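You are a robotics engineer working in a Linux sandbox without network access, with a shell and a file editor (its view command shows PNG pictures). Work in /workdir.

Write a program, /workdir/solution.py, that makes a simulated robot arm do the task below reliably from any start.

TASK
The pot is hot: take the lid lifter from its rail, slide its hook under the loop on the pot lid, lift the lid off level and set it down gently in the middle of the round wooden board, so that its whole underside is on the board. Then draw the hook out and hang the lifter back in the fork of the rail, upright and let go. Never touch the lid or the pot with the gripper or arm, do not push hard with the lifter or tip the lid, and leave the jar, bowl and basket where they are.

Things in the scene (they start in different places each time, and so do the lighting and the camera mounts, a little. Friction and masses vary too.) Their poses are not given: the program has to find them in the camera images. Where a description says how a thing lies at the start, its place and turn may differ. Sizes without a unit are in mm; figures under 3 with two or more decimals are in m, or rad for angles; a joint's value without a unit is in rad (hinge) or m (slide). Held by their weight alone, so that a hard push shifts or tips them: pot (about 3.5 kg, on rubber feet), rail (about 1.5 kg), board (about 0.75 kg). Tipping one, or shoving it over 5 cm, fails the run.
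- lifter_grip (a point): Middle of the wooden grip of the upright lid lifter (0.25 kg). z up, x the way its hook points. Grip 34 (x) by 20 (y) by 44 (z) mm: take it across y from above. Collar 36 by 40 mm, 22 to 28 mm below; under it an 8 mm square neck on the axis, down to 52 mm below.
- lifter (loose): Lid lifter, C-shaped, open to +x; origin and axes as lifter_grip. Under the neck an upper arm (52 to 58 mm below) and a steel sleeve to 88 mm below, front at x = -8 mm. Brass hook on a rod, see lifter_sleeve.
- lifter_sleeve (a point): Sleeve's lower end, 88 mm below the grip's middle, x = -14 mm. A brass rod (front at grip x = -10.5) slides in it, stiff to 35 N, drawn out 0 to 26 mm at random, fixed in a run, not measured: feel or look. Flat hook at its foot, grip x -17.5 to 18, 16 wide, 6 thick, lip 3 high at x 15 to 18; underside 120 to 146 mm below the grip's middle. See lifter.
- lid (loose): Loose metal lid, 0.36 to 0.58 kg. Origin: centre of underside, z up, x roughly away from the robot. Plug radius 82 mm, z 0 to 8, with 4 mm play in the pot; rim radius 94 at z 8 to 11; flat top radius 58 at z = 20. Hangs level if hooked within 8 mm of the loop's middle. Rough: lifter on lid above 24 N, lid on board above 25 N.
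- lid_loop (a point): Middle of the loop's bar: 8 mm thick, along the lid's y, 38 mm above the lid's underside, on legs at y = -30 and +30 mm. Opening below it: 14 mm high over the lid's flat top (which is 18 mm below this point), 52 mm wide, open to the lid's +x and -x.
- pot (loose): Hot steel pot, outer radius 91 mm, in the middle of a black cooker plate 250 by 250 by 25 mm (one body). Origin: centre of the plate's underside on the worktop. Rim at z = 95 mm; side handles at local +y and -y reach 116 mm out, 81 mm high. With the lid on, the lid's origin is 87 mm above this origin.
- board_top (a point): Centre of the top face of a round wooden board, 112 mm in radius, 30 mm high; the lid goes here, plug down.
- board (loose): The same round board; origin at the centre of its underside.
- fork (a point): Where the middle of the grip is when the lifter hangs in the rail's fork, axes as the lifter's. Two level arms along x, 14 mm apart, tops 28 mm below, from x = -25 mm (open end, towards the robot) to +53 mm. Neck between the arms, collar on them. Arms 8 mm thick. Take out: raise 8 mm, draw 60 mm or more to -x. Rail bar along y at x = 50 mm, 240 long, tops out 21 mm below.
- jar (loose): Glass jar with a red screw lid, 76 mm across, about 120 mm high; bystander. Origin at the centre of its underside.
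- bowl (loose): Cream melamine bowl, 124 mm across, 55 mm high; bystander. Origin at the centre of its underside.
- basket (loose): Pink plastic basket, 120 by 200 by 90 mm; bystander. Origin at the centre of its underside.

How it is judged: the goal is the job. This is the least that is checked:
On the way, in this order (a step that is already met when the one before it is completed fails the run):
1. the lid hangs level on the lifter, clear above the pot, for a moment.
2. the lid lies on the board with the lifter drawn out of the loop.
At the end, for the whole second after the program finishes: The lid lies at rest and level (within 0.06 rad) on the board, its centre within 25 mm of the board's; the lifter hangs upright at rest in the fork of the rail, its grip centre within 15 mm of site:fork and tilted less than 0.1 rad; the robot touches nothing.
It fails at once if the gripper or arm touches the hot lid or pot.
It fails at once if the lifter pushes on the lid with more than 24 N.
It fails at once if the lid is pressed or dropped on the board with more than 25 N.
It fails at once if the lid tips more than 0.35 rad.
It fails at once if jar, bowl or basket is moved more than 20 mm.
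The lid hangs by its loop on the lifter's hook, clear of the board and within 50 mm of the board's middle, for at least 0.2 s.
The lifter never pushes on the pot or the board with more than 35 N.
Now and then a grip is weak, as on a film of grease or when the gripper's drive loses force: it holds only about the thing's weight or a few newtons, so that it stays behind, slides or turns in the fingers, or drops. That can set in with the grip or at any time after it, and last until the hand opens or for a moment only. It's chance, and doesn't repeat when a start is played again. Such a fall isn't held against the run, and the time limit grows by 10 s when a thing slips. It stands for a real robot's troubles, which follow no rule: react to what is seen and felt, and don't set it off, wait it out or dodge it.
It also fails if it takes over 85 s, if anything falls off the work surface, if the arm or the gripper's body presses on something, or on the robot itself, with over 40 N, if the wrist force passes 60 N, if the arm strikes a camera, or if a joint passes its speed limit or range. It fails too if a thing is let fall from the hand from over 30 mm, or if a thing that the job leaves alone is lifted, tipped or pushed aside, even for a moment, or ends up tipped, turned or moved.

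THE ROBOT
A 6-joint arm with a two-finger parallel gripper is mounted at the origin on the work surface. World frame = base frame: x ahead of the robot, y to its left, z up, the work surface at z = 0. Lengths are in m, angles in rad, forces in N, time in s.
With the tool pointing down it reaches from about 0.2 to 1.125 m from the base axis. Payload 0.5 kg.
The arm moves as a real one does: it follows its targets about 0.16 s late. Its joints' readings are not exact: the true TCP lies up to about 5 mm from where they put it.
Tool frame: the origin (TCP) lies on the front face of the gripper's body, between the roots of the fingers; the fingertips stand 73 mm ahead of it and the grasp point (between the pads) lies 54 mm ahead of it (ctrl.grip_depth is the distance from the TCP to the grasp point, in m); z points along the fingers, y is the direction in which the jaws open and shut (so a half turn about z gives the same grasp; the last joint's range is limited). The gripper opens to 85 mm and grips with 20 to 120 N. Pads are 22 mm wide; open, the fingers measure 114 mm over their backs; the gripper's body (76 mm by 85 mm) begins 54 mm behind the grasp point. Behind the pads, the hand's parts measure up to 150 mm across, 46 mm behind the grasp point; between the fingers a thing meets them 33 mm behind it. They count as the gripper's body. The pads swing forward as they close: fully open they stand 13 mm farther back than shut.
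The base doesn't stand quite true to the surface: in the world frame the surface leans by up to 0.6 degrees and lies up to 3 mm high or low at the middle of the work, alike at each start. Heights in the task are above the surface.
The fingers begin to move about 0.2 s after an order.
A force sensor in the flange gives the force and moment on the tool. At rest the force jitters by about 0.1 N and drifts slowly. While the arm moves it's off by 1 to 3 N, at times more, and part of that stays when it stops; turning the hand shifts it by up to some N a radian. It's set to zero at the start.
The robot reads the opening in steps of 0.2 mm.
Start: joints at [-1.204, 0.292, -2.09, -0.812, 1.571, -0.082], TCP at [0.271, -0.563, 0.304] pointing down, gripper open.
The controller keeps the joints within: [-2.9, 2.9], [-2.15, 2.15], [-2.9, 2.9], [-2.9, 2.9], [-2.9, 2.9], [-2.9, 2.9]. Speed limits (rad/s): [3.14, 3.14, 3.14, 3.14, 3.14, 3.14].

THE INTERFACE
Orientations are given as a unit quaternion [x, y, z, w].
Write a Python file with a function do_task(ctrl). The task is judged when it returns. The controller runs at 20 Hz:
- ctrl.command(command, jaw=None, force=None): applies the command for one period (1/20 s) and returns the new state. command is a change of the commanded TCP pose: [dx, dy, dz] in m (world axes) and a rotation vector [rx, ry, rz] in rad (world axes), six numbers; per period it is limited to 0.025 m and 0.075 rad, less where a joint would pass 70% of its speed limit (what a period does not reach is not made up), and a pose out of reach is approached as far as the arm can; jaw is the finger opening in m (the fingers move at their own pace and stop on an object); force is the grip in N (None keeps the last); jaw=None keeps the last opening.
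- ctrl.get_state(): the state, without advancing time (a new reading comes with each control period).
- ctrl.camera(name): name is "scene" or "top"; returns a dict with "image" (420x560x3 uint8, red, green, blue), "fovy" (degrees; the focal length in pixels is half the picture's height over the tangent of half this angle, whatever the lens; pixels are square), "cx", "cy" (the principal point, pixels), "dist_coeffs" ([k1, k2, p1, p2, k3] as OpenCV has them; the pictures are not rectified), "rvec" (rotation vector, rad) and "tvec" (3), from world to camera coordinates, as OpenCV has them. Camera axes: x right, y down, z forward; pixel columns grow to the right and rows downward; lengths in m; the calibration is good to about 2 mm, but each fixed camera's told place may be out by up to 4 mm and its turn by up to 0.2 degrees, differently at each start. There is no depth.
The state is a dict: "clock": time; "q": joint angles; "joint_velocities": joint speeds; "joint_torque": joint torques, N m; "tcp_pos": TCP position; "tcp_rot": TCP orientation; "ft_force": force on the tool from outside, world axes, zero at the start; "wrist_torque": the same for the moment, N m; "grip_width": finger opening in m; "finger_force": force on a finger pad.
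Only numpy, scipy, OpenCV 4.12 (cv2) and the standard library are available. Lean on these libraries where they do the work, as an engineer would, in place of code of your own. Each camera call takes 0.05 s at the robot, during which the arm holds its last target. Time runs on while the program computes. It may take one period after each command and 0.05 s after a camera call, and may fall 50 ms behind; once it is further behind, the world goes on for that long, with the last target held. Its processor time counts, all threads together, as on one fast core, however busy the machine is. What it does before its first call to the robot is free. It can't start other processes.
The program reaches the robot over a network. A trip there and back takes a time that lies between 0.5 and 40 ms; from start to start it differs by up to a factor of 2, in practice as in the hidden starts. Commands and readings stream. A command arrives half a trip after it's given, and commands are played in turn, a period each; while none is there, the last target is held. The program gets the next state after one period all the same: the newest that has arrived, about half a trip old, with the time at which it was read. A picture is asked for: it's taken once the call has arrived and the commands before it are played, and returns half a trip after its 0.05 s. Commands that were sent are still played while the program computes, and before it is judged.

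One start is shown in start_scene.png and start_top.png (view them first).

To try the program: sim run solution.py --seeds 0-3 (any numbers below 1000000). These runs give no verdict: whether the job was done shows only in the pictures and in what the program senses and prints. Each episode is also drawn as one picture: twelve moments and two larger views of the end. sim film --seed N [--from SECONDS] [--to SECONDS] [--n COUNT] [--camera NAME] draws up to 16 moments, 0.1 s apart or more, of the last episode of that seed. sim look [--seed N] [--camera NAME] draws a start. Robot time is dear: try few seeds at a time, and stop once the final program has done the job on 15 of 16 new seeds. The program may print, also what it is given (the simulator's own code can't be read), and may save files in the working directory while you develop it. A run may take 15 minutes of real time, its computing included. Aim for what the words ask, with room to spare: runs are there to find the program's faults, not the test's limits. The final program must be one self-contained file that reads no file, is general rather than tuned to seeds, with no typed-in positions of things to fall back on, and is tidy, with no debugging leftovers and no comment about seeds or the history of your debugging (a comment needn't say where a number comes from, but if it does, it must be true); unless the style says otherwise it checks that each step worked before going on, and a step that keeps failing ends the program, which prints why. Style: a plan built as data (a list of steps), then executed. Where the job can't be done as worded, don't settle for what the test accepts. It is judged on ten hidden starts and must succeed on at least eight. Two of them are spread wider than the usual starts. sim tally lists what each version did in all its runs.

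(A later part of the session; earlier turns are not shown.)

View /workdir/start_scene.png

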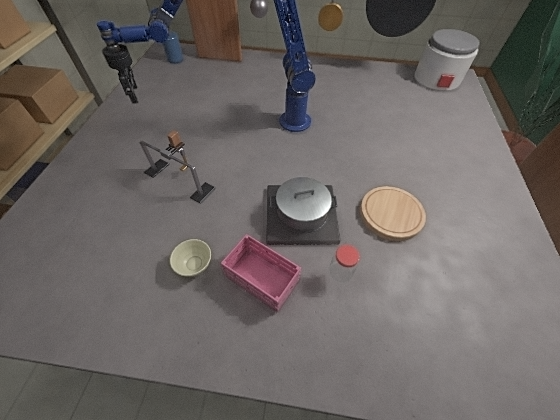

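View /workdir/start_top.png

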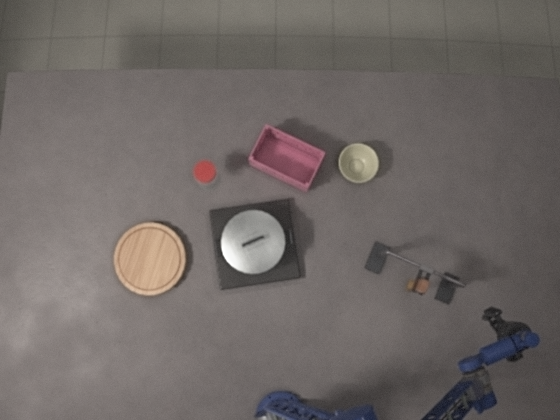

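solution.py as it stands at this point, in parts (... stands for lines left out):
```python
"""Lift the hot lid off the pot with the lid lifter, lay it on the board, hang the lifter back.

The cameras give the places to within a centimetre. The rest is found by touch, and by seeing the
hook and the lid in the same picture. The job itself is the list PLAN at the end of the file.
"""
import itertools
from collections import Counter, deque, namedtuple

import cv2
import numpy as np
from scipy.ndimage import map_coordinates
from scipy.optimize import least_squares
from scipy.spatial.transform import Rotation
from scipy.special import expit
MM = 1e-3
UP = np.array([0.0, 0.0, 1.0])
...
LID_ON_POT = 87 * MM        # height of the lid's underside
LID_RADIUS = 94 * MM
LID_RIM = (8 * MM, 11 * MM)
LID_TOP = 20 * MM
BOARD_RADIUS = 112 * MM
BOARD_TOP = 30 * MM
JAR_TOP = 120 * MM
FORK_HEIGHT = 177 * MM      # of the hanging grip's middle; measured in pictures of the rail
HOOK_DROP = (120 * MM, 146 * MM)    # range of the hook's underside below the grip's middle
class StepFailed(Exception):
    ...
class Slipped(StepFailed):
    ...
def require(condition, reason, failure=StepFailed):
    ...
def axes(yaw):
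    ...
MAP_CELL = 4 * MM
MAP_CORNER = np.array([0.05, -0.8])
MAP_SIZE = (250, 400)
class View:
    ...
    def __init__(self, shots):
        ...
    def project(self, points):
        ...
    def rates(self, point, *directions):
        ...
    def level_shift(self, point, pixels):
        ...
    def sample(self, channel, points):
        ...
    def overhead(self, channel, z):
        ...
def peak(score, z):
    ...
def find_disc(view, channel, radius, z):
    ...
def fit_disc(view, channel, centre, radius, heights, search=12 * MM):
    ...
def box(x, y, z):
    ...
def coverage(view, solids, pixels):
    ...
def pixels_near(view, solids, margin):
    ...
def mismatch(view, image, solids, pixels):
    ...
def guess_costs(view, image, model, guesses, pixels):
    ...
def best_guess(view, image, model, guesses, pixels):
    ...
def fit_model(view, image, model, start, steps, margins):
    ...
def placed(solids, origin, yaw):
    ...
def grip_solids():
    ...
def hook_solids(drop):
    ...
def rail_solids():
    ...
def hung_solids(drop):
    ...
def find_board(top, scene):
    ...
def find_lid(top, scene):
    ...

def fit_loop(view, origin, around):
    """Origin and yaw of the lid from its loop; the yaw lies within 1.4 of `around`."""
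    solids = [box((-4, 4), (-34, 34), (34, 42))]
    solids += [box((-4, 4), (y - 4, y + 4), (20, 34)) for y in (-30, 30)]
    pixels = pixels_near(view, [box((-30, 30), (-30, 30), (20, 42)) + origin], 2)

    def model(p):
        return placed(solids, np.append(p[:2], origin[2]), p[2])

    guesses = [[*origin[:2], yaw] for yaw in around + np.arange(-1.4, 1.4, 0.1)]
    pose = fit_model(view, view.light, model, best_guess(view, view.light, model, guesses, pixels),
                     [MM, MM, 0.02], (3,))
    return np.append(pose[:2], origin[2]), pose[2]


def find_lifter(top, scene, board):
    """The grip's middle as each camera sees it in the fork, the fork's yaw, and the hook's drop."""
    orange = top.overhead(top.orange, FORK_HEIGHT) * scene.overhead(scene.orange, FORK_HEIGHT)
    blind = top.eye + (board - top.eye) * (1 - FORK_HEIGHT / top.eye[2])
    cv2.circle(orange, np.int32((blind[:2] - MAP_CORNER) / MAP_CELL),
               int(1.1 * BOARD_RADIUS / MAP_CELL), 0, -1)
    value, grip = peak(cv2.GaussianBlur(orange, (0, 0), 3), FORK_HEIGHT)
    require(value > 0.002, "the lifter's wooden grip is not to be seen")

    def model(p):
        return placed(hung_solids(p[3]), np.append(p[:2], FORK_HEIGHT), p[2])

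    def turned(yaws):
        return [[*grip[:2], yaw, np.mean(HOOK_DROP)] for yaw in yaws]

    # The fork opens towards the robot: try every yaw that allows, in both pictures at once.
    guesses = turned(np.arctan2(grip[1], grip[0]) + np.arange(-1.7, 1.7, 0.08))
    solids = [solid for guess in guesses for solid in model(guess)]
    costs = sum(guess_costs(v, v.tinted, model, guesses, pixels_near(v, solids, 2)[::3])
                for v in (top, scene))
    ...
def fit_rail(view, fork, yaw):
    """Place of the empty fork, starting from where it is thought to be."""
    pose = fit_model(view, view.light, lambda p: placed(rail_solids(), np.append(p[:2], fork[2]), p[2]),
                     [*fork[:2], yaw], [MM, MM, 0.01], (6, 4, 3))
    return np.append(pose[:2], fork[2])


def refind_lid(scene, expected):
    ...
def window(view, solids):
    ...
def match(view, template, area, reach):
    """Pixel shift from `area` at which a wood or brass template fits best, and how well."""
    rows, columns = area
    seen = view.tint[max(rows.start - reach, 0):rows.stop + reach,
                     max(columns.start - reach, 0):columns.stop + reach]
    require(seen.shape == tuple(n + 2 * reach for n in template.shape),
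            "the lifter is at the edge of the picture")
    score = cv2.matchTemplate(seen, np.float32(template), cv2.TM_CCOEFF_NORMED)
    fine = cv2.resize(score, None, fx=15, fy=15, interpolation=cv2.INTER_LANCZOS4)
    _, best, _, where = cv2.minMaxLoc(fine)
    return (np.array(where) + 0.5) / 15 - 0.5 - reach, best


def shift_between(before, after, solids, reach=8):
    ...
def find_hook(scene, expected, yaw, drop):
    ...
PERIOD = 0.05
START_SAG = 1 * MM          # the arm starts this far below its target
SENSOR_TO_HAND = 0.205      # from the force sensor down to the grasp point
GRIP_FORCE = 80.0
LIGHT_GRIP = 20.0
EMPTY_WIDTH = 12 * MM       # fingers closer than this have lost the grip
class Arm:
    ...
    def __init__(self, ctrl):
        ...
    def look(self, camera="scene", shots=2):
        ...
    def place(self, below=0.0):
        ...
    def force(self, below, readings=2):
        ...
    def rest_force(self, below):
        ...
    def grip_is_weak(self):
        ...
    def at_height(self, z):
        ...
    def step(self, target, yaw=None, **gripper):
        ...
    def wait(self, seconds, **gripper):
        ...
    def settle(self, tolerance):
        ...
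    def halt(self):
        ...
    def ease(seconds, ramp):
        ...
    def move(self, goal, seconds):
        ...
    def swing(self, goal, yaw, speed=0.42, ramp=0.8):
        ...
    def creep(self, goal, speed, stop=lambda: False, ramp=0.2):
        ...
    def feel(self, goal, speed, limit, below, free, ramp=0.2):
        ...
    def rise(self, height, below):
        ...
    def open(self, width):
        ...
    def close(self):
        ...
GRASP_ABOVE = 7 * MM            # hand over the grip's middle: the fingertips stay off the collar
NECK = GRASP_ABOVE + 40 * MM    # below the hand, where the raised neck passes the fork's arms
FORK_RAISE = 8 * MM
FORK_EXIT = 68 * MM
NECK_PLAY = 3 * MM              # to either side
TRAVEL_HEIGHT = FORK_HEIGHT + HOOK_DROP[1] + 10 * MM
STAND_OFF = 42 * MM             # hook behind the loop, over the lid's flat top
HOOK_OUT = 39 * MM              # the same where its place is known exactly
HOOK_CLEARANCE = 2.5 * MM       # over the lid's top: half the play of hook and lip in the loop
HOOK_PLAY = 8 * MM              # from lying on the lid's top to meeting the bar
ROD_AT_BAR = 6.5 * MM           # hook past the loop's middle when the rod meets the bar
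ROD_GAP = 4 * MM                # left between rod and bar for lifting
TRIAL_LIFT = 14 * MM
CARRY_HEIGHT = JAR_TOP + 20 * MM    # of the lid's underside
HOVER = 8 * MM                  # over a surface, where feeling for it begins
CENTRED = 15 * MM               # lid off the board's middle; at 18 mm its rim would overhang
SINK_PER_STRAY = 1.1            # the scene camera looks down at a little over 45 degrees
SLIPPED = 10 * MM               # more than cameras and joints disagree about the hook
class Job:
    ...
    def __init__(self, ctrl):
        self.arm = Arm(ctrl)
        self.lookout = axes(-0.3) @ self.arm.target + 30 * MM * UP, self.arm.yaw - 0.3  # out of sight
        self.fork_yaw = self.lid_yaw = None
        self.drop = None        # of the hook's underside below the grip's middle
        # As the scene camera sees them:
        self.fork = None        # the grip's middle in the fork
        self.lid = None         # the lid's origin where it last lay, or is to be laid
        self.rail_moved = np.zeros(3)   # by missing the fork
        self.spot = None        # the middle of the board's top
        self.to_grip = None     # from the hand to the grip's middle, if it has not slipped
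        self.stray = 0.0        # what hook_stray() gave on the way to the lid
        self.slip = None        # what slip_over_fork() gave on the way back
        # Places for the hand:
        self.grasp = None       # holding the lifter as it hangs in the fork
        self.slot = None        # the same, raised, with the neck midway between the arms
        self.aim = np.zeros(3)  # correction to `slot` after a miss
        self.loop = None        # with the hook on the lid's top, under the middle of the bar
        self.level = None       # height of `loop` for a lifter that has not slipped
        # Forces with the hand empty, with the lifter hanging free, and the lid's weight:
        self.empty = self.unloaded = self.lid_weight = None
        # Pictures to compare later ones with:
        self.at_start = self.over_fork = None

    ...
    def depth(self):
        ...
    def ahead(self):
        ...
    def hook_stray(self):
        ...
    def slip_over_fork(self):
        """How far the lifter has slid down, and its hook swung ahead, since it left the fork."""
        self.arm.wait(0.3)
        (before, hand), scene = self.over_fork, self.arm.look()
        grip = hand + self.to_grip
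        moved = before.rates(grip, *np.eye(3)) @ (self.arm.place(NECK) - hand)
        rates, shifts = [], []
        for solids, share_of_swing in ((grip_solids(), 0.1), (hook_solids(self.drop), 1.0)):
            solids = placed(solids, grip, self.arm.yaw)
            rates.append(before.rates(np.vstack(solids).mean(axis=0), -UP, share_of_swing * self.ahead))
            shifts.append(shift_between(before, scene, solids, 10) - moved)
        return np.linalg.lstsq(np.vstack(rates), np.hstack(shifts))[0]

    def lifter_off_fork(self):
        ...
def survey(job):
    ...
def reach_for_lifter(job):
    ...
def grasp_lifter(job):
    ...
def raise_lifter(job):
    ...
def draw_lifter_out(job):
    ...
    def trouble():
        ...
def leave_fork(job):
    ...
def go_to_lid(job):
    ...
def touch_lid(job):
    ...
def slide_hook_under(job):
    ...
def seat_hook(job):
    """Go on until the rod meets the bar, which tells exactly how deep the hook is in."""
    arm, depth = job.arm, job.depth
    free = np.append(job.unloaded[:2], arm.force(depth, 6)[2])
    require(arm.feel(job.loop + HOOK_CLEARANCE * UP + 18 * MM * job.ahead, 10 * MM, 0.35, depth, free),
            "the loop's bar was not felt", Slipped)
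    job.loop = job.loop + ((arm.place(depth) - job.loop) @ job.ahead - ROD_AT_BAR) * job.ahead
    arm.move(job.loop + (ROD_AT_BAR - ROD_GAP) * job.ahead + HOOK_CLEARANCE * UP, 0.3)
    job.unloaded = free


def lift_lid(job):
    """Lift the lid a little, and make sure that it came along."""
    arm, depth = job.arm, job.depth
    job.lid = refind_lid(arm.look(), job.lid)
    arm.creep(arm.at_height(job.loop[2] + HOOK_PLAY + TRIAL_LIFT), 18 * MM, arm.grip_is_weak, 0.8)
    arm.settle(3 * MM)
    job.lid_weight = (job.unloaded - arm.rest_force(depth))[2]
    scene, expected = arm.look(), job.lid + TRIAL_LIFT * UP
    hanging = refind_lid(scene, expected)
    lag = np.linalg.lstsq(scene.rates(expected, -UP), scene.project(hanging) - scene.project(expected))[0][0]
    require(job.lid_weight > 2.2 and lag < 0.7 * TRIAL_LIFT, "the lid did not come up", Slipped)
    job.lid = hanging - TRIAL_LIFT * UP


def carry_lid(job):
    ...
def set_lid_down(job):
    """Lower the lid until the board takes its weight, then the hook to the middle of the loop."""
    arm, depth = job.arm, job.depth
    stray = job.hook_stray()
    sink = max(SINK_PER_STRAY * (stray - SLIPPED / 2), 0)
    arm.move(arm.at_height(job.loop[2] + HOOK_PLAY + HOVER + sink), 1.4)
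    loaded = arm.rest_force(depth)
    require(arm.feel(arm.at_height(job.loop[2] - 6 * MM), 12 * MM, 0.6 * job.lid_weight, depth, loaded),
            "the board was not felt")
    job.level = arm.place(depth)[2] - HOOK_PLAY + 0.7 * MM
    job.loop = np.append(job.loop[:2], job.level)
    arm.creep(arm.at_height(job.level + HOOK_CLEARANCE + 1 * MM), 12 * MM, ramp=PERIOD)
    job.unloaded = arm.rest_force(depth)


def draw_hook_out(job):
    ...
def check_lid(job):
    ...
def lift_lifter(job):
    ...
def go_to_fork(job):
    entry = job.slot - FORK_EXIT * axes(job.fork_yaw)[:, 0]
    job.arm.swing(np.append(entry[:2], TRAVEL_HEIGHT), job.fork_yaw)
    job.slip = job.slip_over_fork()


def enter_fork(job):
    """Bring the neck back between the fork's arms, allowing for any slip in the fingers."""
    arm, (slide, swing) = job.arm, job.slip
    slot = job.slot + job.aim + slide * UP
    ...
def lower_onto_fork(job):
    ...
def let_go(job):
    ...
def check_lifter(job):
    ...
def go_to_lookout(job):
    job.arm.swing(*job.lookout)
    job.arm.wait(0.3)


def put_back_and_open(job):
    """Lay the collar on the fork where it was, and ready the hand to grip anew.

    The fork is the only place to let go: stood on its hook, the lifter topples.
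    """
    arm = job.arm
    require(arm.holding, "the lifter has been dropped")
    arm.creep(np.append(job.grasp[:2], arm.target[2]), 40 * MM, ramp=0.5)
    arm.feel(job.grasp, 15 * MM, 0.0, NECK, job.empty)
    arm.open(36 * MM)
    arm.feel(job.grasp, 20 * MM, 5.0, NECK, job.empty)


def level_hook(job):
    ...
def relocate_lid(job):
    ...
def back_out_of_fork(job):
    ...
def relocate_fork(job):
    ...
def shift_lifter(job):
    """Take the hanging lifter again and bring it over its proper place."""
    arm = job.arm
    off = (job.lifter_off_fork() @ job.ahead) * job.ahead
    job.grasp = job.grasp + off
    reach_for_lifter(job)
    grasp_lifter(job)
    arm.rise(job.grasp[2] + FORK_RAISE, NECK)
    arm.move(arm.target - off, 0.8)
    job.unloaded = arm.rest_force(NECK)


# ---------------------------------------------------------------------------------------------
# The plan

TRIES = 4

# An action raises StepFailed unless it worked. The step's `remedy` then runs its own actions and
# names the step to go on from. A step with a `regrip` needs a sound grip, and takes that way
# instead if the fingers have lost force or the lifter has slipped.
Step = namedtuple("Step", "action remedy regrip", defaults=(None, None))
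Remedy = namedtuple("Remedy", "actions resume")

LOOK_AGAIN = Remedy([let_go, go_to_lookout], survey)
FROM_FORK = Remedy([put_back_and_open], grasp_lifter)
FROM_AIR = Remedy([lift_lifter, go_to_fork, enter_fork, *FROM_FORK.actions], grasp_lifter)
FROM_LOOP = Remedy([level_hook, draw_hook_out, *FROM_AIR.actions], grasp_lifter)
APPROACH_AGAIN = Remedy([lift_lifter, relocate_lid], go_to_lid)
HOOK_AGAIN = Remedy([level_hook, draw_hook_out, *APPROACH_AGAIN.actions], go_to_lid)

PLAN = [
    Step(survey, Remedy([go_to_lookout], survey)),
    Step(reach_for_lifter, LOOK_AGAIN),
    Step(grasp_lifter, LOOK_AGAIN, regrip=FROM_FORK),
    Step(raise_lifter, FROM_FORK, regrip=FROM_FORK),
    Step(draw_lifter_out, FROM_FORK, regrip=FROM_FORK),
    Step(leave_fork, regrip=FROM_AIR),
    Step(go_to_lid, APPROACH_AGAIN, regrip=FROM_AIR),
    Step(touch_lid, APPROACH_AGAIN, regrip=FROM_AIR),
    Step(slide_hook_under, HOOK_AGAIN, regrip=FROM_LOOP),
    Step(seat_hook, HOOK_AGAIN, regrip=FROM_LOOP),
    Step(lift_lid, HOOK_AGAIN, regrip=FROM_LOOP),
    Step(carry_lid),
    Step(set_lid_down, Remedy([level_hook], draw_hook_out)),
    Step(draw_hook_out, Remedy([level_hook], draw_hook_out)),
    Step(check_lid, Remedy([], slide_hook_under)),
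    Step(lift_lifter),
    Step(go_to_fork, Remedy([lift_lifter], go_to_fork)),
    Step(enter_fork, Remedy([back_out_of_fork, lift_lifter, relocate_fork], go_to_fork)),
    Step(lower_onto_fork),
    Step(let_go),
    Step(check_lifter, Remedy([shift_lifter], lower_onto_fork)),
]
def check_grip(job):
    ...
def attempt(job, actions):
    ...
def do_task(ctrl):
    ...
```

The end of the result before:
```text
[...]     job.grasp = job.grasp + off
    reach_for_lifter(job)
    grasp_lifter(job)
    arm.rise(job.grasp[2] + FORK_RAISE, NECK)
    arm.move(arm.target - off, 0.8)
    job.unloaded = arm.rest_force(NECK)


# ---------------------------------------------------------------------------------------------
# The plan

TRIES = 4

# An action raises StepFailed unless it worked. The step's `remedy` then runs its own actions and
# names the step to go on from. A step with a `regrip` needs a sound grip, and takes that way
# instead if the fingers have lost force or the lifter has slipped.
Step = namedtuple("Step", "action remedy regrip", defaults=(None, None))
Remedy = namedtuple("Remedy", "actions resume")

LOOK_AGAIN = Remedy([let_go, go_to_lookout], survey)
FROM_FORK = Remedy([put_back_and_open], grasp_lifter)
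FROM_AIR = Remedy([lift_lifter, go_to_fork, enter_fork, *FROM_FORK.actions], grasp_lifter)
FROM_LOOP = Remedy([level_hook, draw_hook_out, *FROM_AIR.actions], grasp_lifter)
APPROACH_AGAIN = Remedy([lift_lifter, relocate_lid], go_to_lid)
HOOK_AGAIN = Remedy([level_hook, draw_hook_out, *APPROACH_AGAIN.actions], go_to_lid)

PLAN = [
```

```bash
cd /workdir; python3 - <<'E'
s=open('solution.py').read()
def rep(a,b):
    global s
    assert s.count(a)==1,(s.count(a),a); s=s.replace(a,b)
rep('''    pose = fit_model(view, view.light, lambda p: placed(rail_solids(), np.append(p[:2], fork[2]), p[2]),
                     [*fork[:2], yaw], [MM, MM, 0.01], (6, 4, 3))
''','''
    def model(p):
        return placed(rail_solids(), np.append(p[:2], fork[2]), p[2])

    pose = fit_model(view, view.light, model, [*fork[:2], yaw], [MM, MM, 0.01], (6, 4, 3))
''')
rep('''    require(seen.shape == tuple(''','''    require(template.size > 0 and seen.shape == tuple(''')
rep('''        self.lookout = axes(-0.3) @ self.arm.target + 30 * MM * UP, self.arm.yaw - 0.3  # out of sight
''','''        # A pose further aside than the start, for when the arm hides something.
        self.lookout = axes(-0.3) @ self.arm.target + 30 * MM * UP, self.arm.yaw - 0.3
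''')
rep('''        self.rail_moved = np.zeros(3)   # by missing the fork
''','')
rep('''        self.lid = None  ''','''        self.rail_moved = np.zeros(3)   # how far missing the fork has pushed the rail
        self.lid = None  ''')
rep('''            rates.append(before.rates(np.vstack(solids).mean(axis=0), -UP, share_of_swing * self.ahead))
''','''            middle = np.vstack(solids).mean(axis=0)
            rates.append(before.rates(middle, -UP, share_of_swing * self.ahead))
''')
rep('''    require(arm.feel(job.loop + HOOK_CLEARANCE * UP + 18 * MM * job.ahead, 10 * MM, 0.35, depth, free),
            "the loop's bar was not felt", Slipped)''','''    beyond = job.loop + HOOK_CLEARANCE * UP + 18 * MM * job.ahead
    require(arm.feel(beyond, 10 * MM, 0.35, depth, free), "the loop's bar was not felt", Slipped)''')
rep('''    lag = np.linalg.lstsq(scene.rates(expected, -UP), scene.project(hanging) - scene.project(expected))[0][0]
''','''    shift = scene.project(hanging) - scene.project(expected)
    (lag,) = np.linalg.lstsq(scene.rates(expected, -UP), shift)[0]
''')
rep('''    require(arm.feel(arm.at_height(job.loop[2] - 6 * MM), 12 * MM, 0.6 * job.lid_weight, depth, loaded),
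            "the board was not felt")''','''    lowest = arm.at_height(job.loop[2] - 6 * MM)
    require(arm.feel(lowest, 12 * MM, 0.6 * job.lid_weight, depth, loaded), "the board was not felt")''')
rep('''    job.slip = job.slip_over_fork()
''','''    try:
        job.slip = job.slip_over_fork()
    except StepFailed as failure:
        require(job.arm.holding, str(failure))
        print(f"Entering the fork by touch alone: {failure}.")
        job.slip = np.zeros(2)
''')
rep("Step(go_to_fork, Remedy([lift_lifter], go_to_fork)),","Step(go_to_fork),")
rep("    The fork is the only place to let go: stood on its hook, the lifter topples.","    The fork is the only safe place to let go: stood on its hook, the lifter easily topples.")
rep("The job itself is the list PLAN at the end of the file.","The job itself is the list PLAN near the end of the file.")
open('solution.py','w').write(s)
E
sim run solution.py --seeds 100-107 | tee f1.txt
```

```text
seed 100: ran (50.18 s, 0.68 s of it while the program computed)
  peaks (forces smoothed over 0.04 s; joint_speed as a share of its limit): {'wrist_N': 8.81, 'joint_speed': 0.21}
  printed:
    Done: the lid lies 4 mm from the middle of the board, and the lifter hangs in its fork.
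seed 101: ran (47.83 s, 0.67 s of it while the program computed)
  peaks (forces smoothed over 0.04 s; joint_speed as a share of its limit): {'wrist_N': 7.34, 'joint_speed': 0.24}
  printed:
    Done: the lid lies 2 mm from the middle of the board, and the lifter hangs in its fork.
seed 102: ran (48.78 s, 0.63 s of it while the program computed)
  peaks (forces smoothed over 0.04 s; joint_speed as a share of its limit): {'wrist_N': 7.54, 'joint_speed': 0.21}
  printed:
    Done: the lid lies 1 mm from the middle of the board, and the lifter hangs in its fork.
seed 103: ran (51.31 s, 0.72 s of it while the program computed)
  peaks (forces smoothed over 0.04 s; joint_speed as a share of its limit): {'wrist_N': 7.94, 'joint_speed': 0.21}
  printed:
    Done: the lid lies 4 mm from the middle of the board, and the lifter hangs in its fork.
seed 104: ran (49.78 s, 0.69 s of it while the program computed)
  peaks (forces smoothed over 0.04 s; joint_speed as a share of its limit): {'wrist_N': 8.1, 'joint_speed': 0.2}
  printed:
    Done: the lid lies 8 mm from the middle of the board, and the lifter hangs in its fork.
seed 105: ran (47.89 s, 0.49 s of it while the program computed)
  peaks (forces smoothed over 0.04 s; joint_speed as a share of its limit): {'wrist_N': 9.84, 'joint_speed': 0.25}
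  printed:
    Done: the lid lies 1 mm from the middle of the board, and the lifter hangs in its fork.
seed 106: ran (49.95 s, 0.78 s of it while the program computed)
  peaks (forces smoothed over 0.04 s; joint_speed as a share of its limit): {'wrist_N': 11.95, 'joint_speed': 0.33}
  printed:
    Done: the lid lies 5 mm from the middle of the board, and the lifter hangs in its fork.
seed 107: ran (48.91 s, 0.62 s of it while the program computed)
  peaks (forces smoothed over 0.04 s; joint_speed as a share of its limit): {'wrist_N': 9.29, 'joint_speed': 0.3}
  printed:
    Done: the lid lies 5 mm from the middle of the board, and the lifter hangs in its fork.
seed 100 drawn, picture: /workdir/pics/film_54_100.png
seed 101 drawn, picture: /workdir/pics/film_54_101.png
seed 102 drawn, picture: /workdir/pics/film_54_102.png
seed 103 drawn, picture: /workdir/pics/film_54_103.png
seed 104 drawn, picture: /workdir/pics/film_54_104.png
seed 105 drawn, picture: /workdir/pics/film_54_105.png
seed 106 drawn, picture: /workdir/pics/film_54_106.png
seed 107 drawn, picture: /workdir/pics/film_54_107.png
8 run
```

```bash
cd /workdir; sim run solution.py --seeds 108-115 | tee f2.txt; python3 - <<'E'
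import cv2,glob,numpy as np
for n,rg in(('a',range(100,108)),('b',range(108,116))):
    T=[]
    for i in rg:
        im=cv2.imread(sorted(glob.glob(f'pics/film_*_{i}.png'))[-1])[675:]
        t=np.hstack([im[100:370,70:530],im[100:370,680:1140]]);cv2.putText(t,str(i),(5,20),0,.7,(0,255,255),2);T.append(t)
    cv2.imwrite(f'pics/end_{n}.png',np.vstack([np.hstack(T[j:j+2]) for j in range(0,8,2)]))
E
sim tally | tail -4
```

View /workdir/pics/end_a.png

View /workdir/pics/end_b.png

```text
seed 108: ran (50.23 s, 0.64 s of it while the program computed)
  peaks (forces smoothed over 0.04 s; joint_speed as a share of its limit): {'wrist_N': 8.29, 'joint_speed': 0.3}
  printed:
    Done: the lid lies 5 mm from the middle of the board, and the lifter hangs in its fork.
seed 109: ran (49.09 s, 0.63 s of it while the program computed)
  peaks (forces smoothed over 0.04 s; joint_speed as a share of its limit): {'wrist_N': 9.67, 'joint_speed': 0.34}
  printed:
    Done: the lid lies 5 mm from the middle of the board, and the lifter hangs in its fork.
seed 110: ran (50.33 s, 0.56 s of it while the program computed)
  peaks (forces smoothed over 0.04 s; joint_speed as a share of its limit): {'wrist_N': 8.7, 'joint_speed': 0.22}
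  printed:
    Done: the lid lies 5 mm from the middle of the board, and the lifter hangs in its fork.
seed 111: ran (50.45 s, 0.79 s of it while the program computed)
  peaks (forces smoothed over 0.04 s; joint_speed as a share of its limit): {'wrist_N': 7.91, 'joint_speed': 0.24}
  printed:
    Done: the lid lies 3 mm from the middle of the board, and the lifter hangs in its fork.
seed 112: ran (49.62 s, 0.78 s of it while the program computed)
  peaks (forces smoothed over 0.04 s; joint_speed as a share of its limit): {'wrist_N': 8.12, 'joint_speed': 0.24}
  printed:
    Done: the lid lies 2 mm from the middle of the board, and the lifter hangs in its fork.
seed 113: ran (50.56 s, 0.65 s of it while the program computed)
  peaks (forces smoothed over 0.04 s; joint_speed as a share of its limit): {'wrist_N': 7.33, 'joint_speed': 0.21}
  printed:
    Done: the lid lies 0 mm from the middle of the board, and the lifter hangs in its fork.
seed 114: ran (50.06 s, 0.6 s of it while the program computed)
  peaks (forces smoothed over 0.04 s; joint_speed as a share of its limit): {'wrist_N': 7.24, 'joint_speed': 0.31}
  printed:
    Done: the lid lies 3 mm from the middle of the board, and the lifter hangs in its fork.
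seed 115: ran (48.94 s, 0.57 s of it while the program computed)
  peaks (forces smoothed over 0.04 s; joint_speed as a share of its limit): {'wrist_N': 7.91, 'joint_speed': 0.22}
  printed:
    Done: the lid lies 3 mm from the middle of the board, and the lifter hangs in its fork.
seed 108 drawn, picture: /workdir/pics/film_62_108.png
seed 109 drawn, picture: /workdir/pics/film_62_109.png
seed 110 drawn, picture: /workdir/pics/film_62_110.png
seed 111 drawn, picture: /workdir/pics/film_62_111.png
seed 112 drawn, picture: /workdir/pics/film_62_112.png
seed 113 drawn, picture: /workdir/pics/film_62_113.png
seed 114 drawn, picture: /workdir/pics/film_62_114.png
seed 115 drawn, picture: /workdir/pics/film_62_115.png
8 run
version 13, dev.py: 1 runs, on seeds 13; peak wrist force 8 N, highest fall 1 mm, largest shift of a thing to be left alone 0 mm
version 14, dev.py: 1 runs, on seeds 9; peak wrist force 9 N, highest fall 0 mm, largest shift of a thing to be left alone 0 mm
version 15, dev.py: 1 runs, on seeds 13; peak wrist force 8 N, highest fall 1 mm, largest shift of a thing to be left alone 0 mm
version 16, solution.py as it stands: 16 runs, on seeds 100-115; peak wrist force 12 N, highest fall 1 mm, largest shift of a thing to be left alone 0 mm
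```

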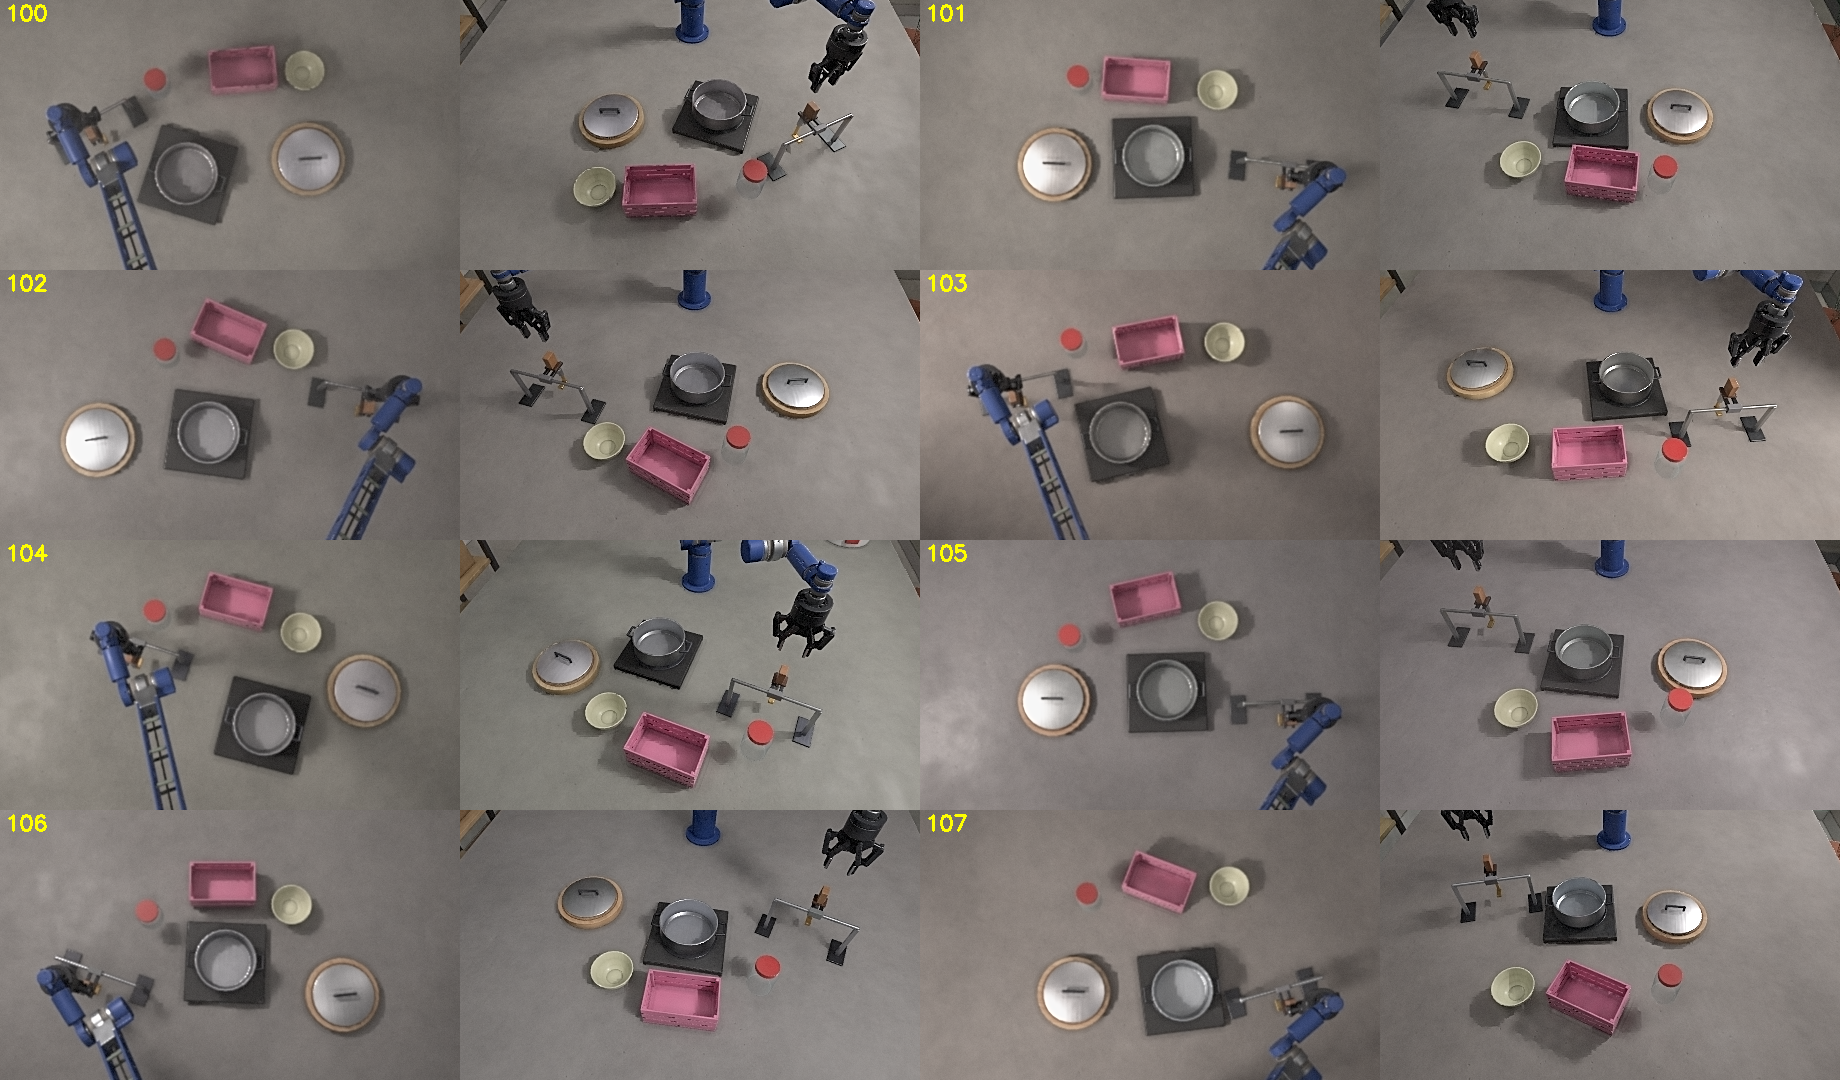

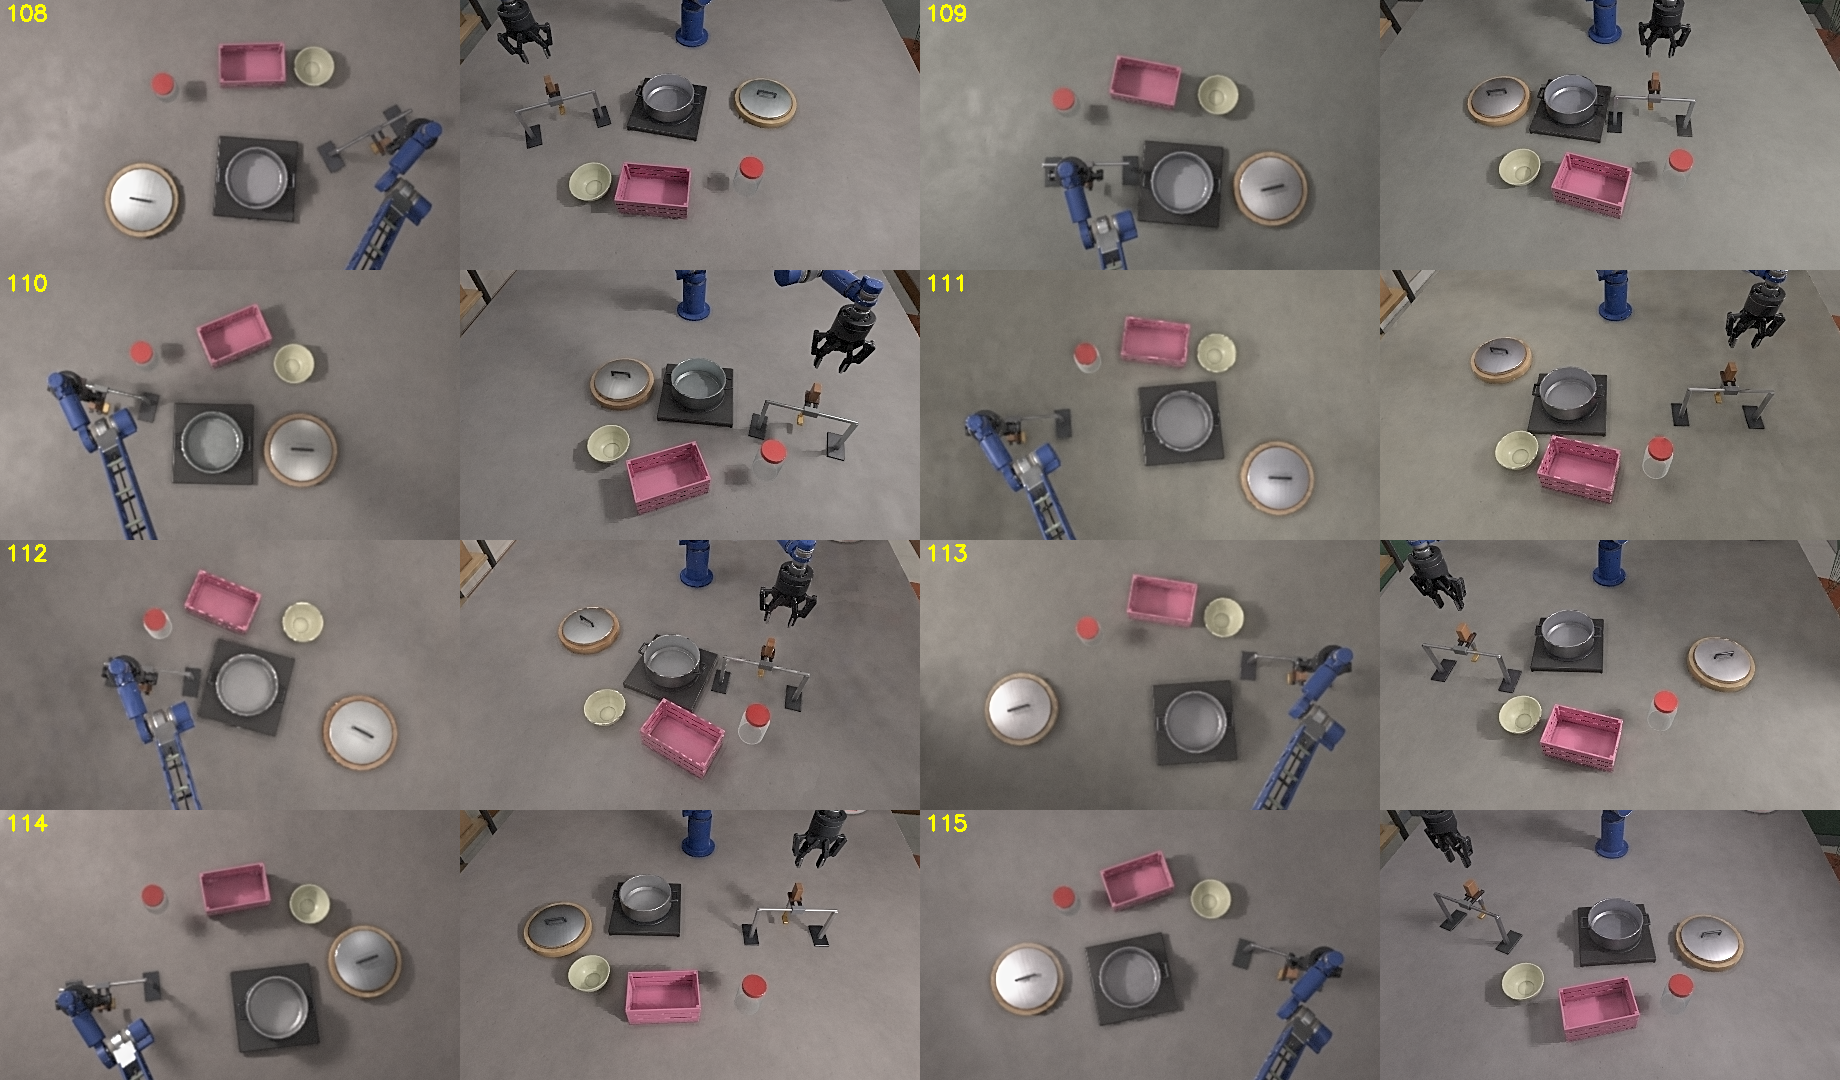

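```bash
cd /workdir; sim tally; sim film --seed 104 --from 24 --to 37 --n 12; cp $(ls -t pics/part_*104*.png | head -1) pics/carry.png; grep -ci "seed\|open(.*['\"]" solution.py
```

View /workdir/pics/carry.png

```text
versions 1-4: 22 runs
version 5, dev.py: 8 runs, on seeds 4-11; peak wrist force 13 N, highest fall 1 mm, largest shift of a thing to be left alone 0 mm
version 6, dev.py: 4 runs, on seeds 4,12-14; peak wrist force 8 N, highest fall 2 mm, largest shift of a thing to be left alone 0 mm
version 7, dev.py: 4 runs, on seeds 4,14-16; peak wrist force 8 N, highest fall 1 mm, largest shift of a thing to be left alone 0 mm
version 8, dev.py: 1 runs, on seeds 12; peak wrist force 26 N, highest fall 45 mm, largest shift of a thing to be left alone 0 mm
version 9, dev.py: 1 runs, on seeds 12; peak wrist force 9 N, highest fall 1 mm, largest shift of a thing to be left alone 0 mm
version 10, dev.py: 1 runs, on seeds 14; peak wrist force 9 N, highest fall 1 mm, largest shift of a thing to be left alone 0 mm
version 11, dev.py: 1 runs, on seeds 15; peak wrist force 8 N, highest fall 1 mm, largest shift of a thing to be left alone 0 mm
version 12, dev.py: 1 runs, on seeds 16; peak wrist force 8 N, highest fall 1 mm, largest shift of a thing to be left alone 0 mm
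version 13, dev.py: 1 runs, on seeds 13; peak wrist force 8 N, highest fall 1 mm, largest shift of a thing to be left alone 0 mm
version 14, dev.py: 1 runs, on seeds 9; peak wrist force 9 N, highest fall 0 mm, largest shift of a thing to be left alone 0 mm
version 15, dev.py: 1 runs, on seeds 13; peak wrist force 8 N, highest fall 1 mm, largest shift of a thing to be left alone 0 mm
version 16, solution.py as it stands: 16 runs, on seeds 100-115; peak wrist force 12 N, highest fall 1 mm, largest shift of a thing to be left alone 0 mm
picture: /workdir/pics/part_1_104.png
0
```

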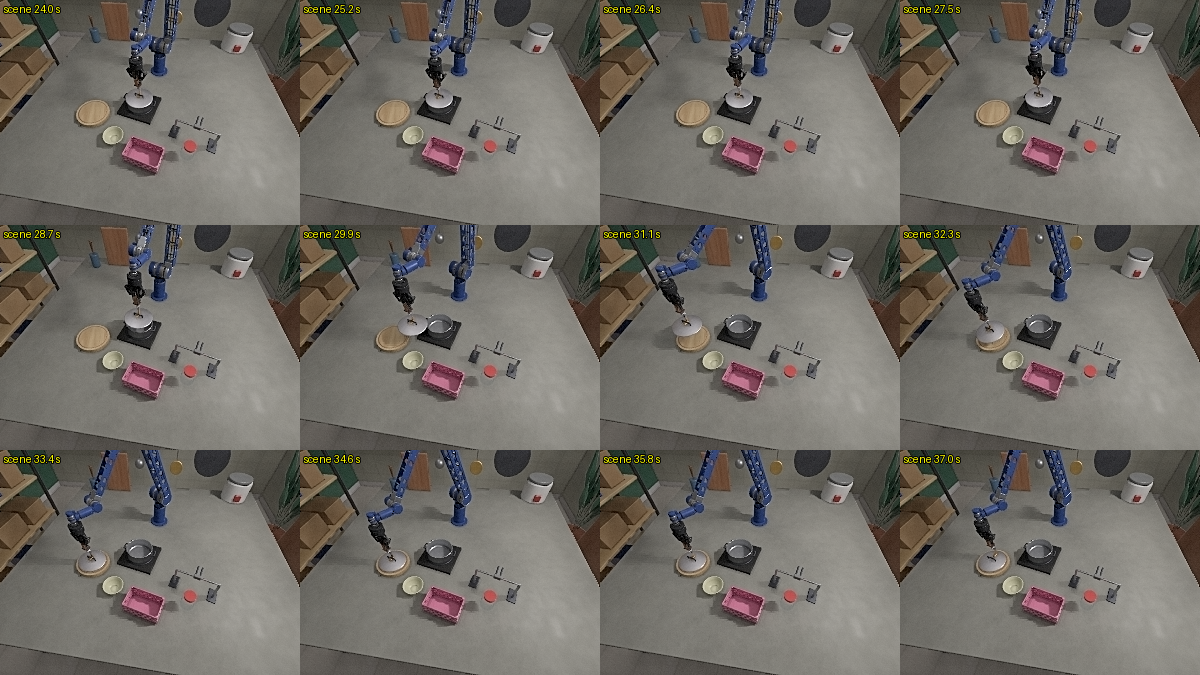

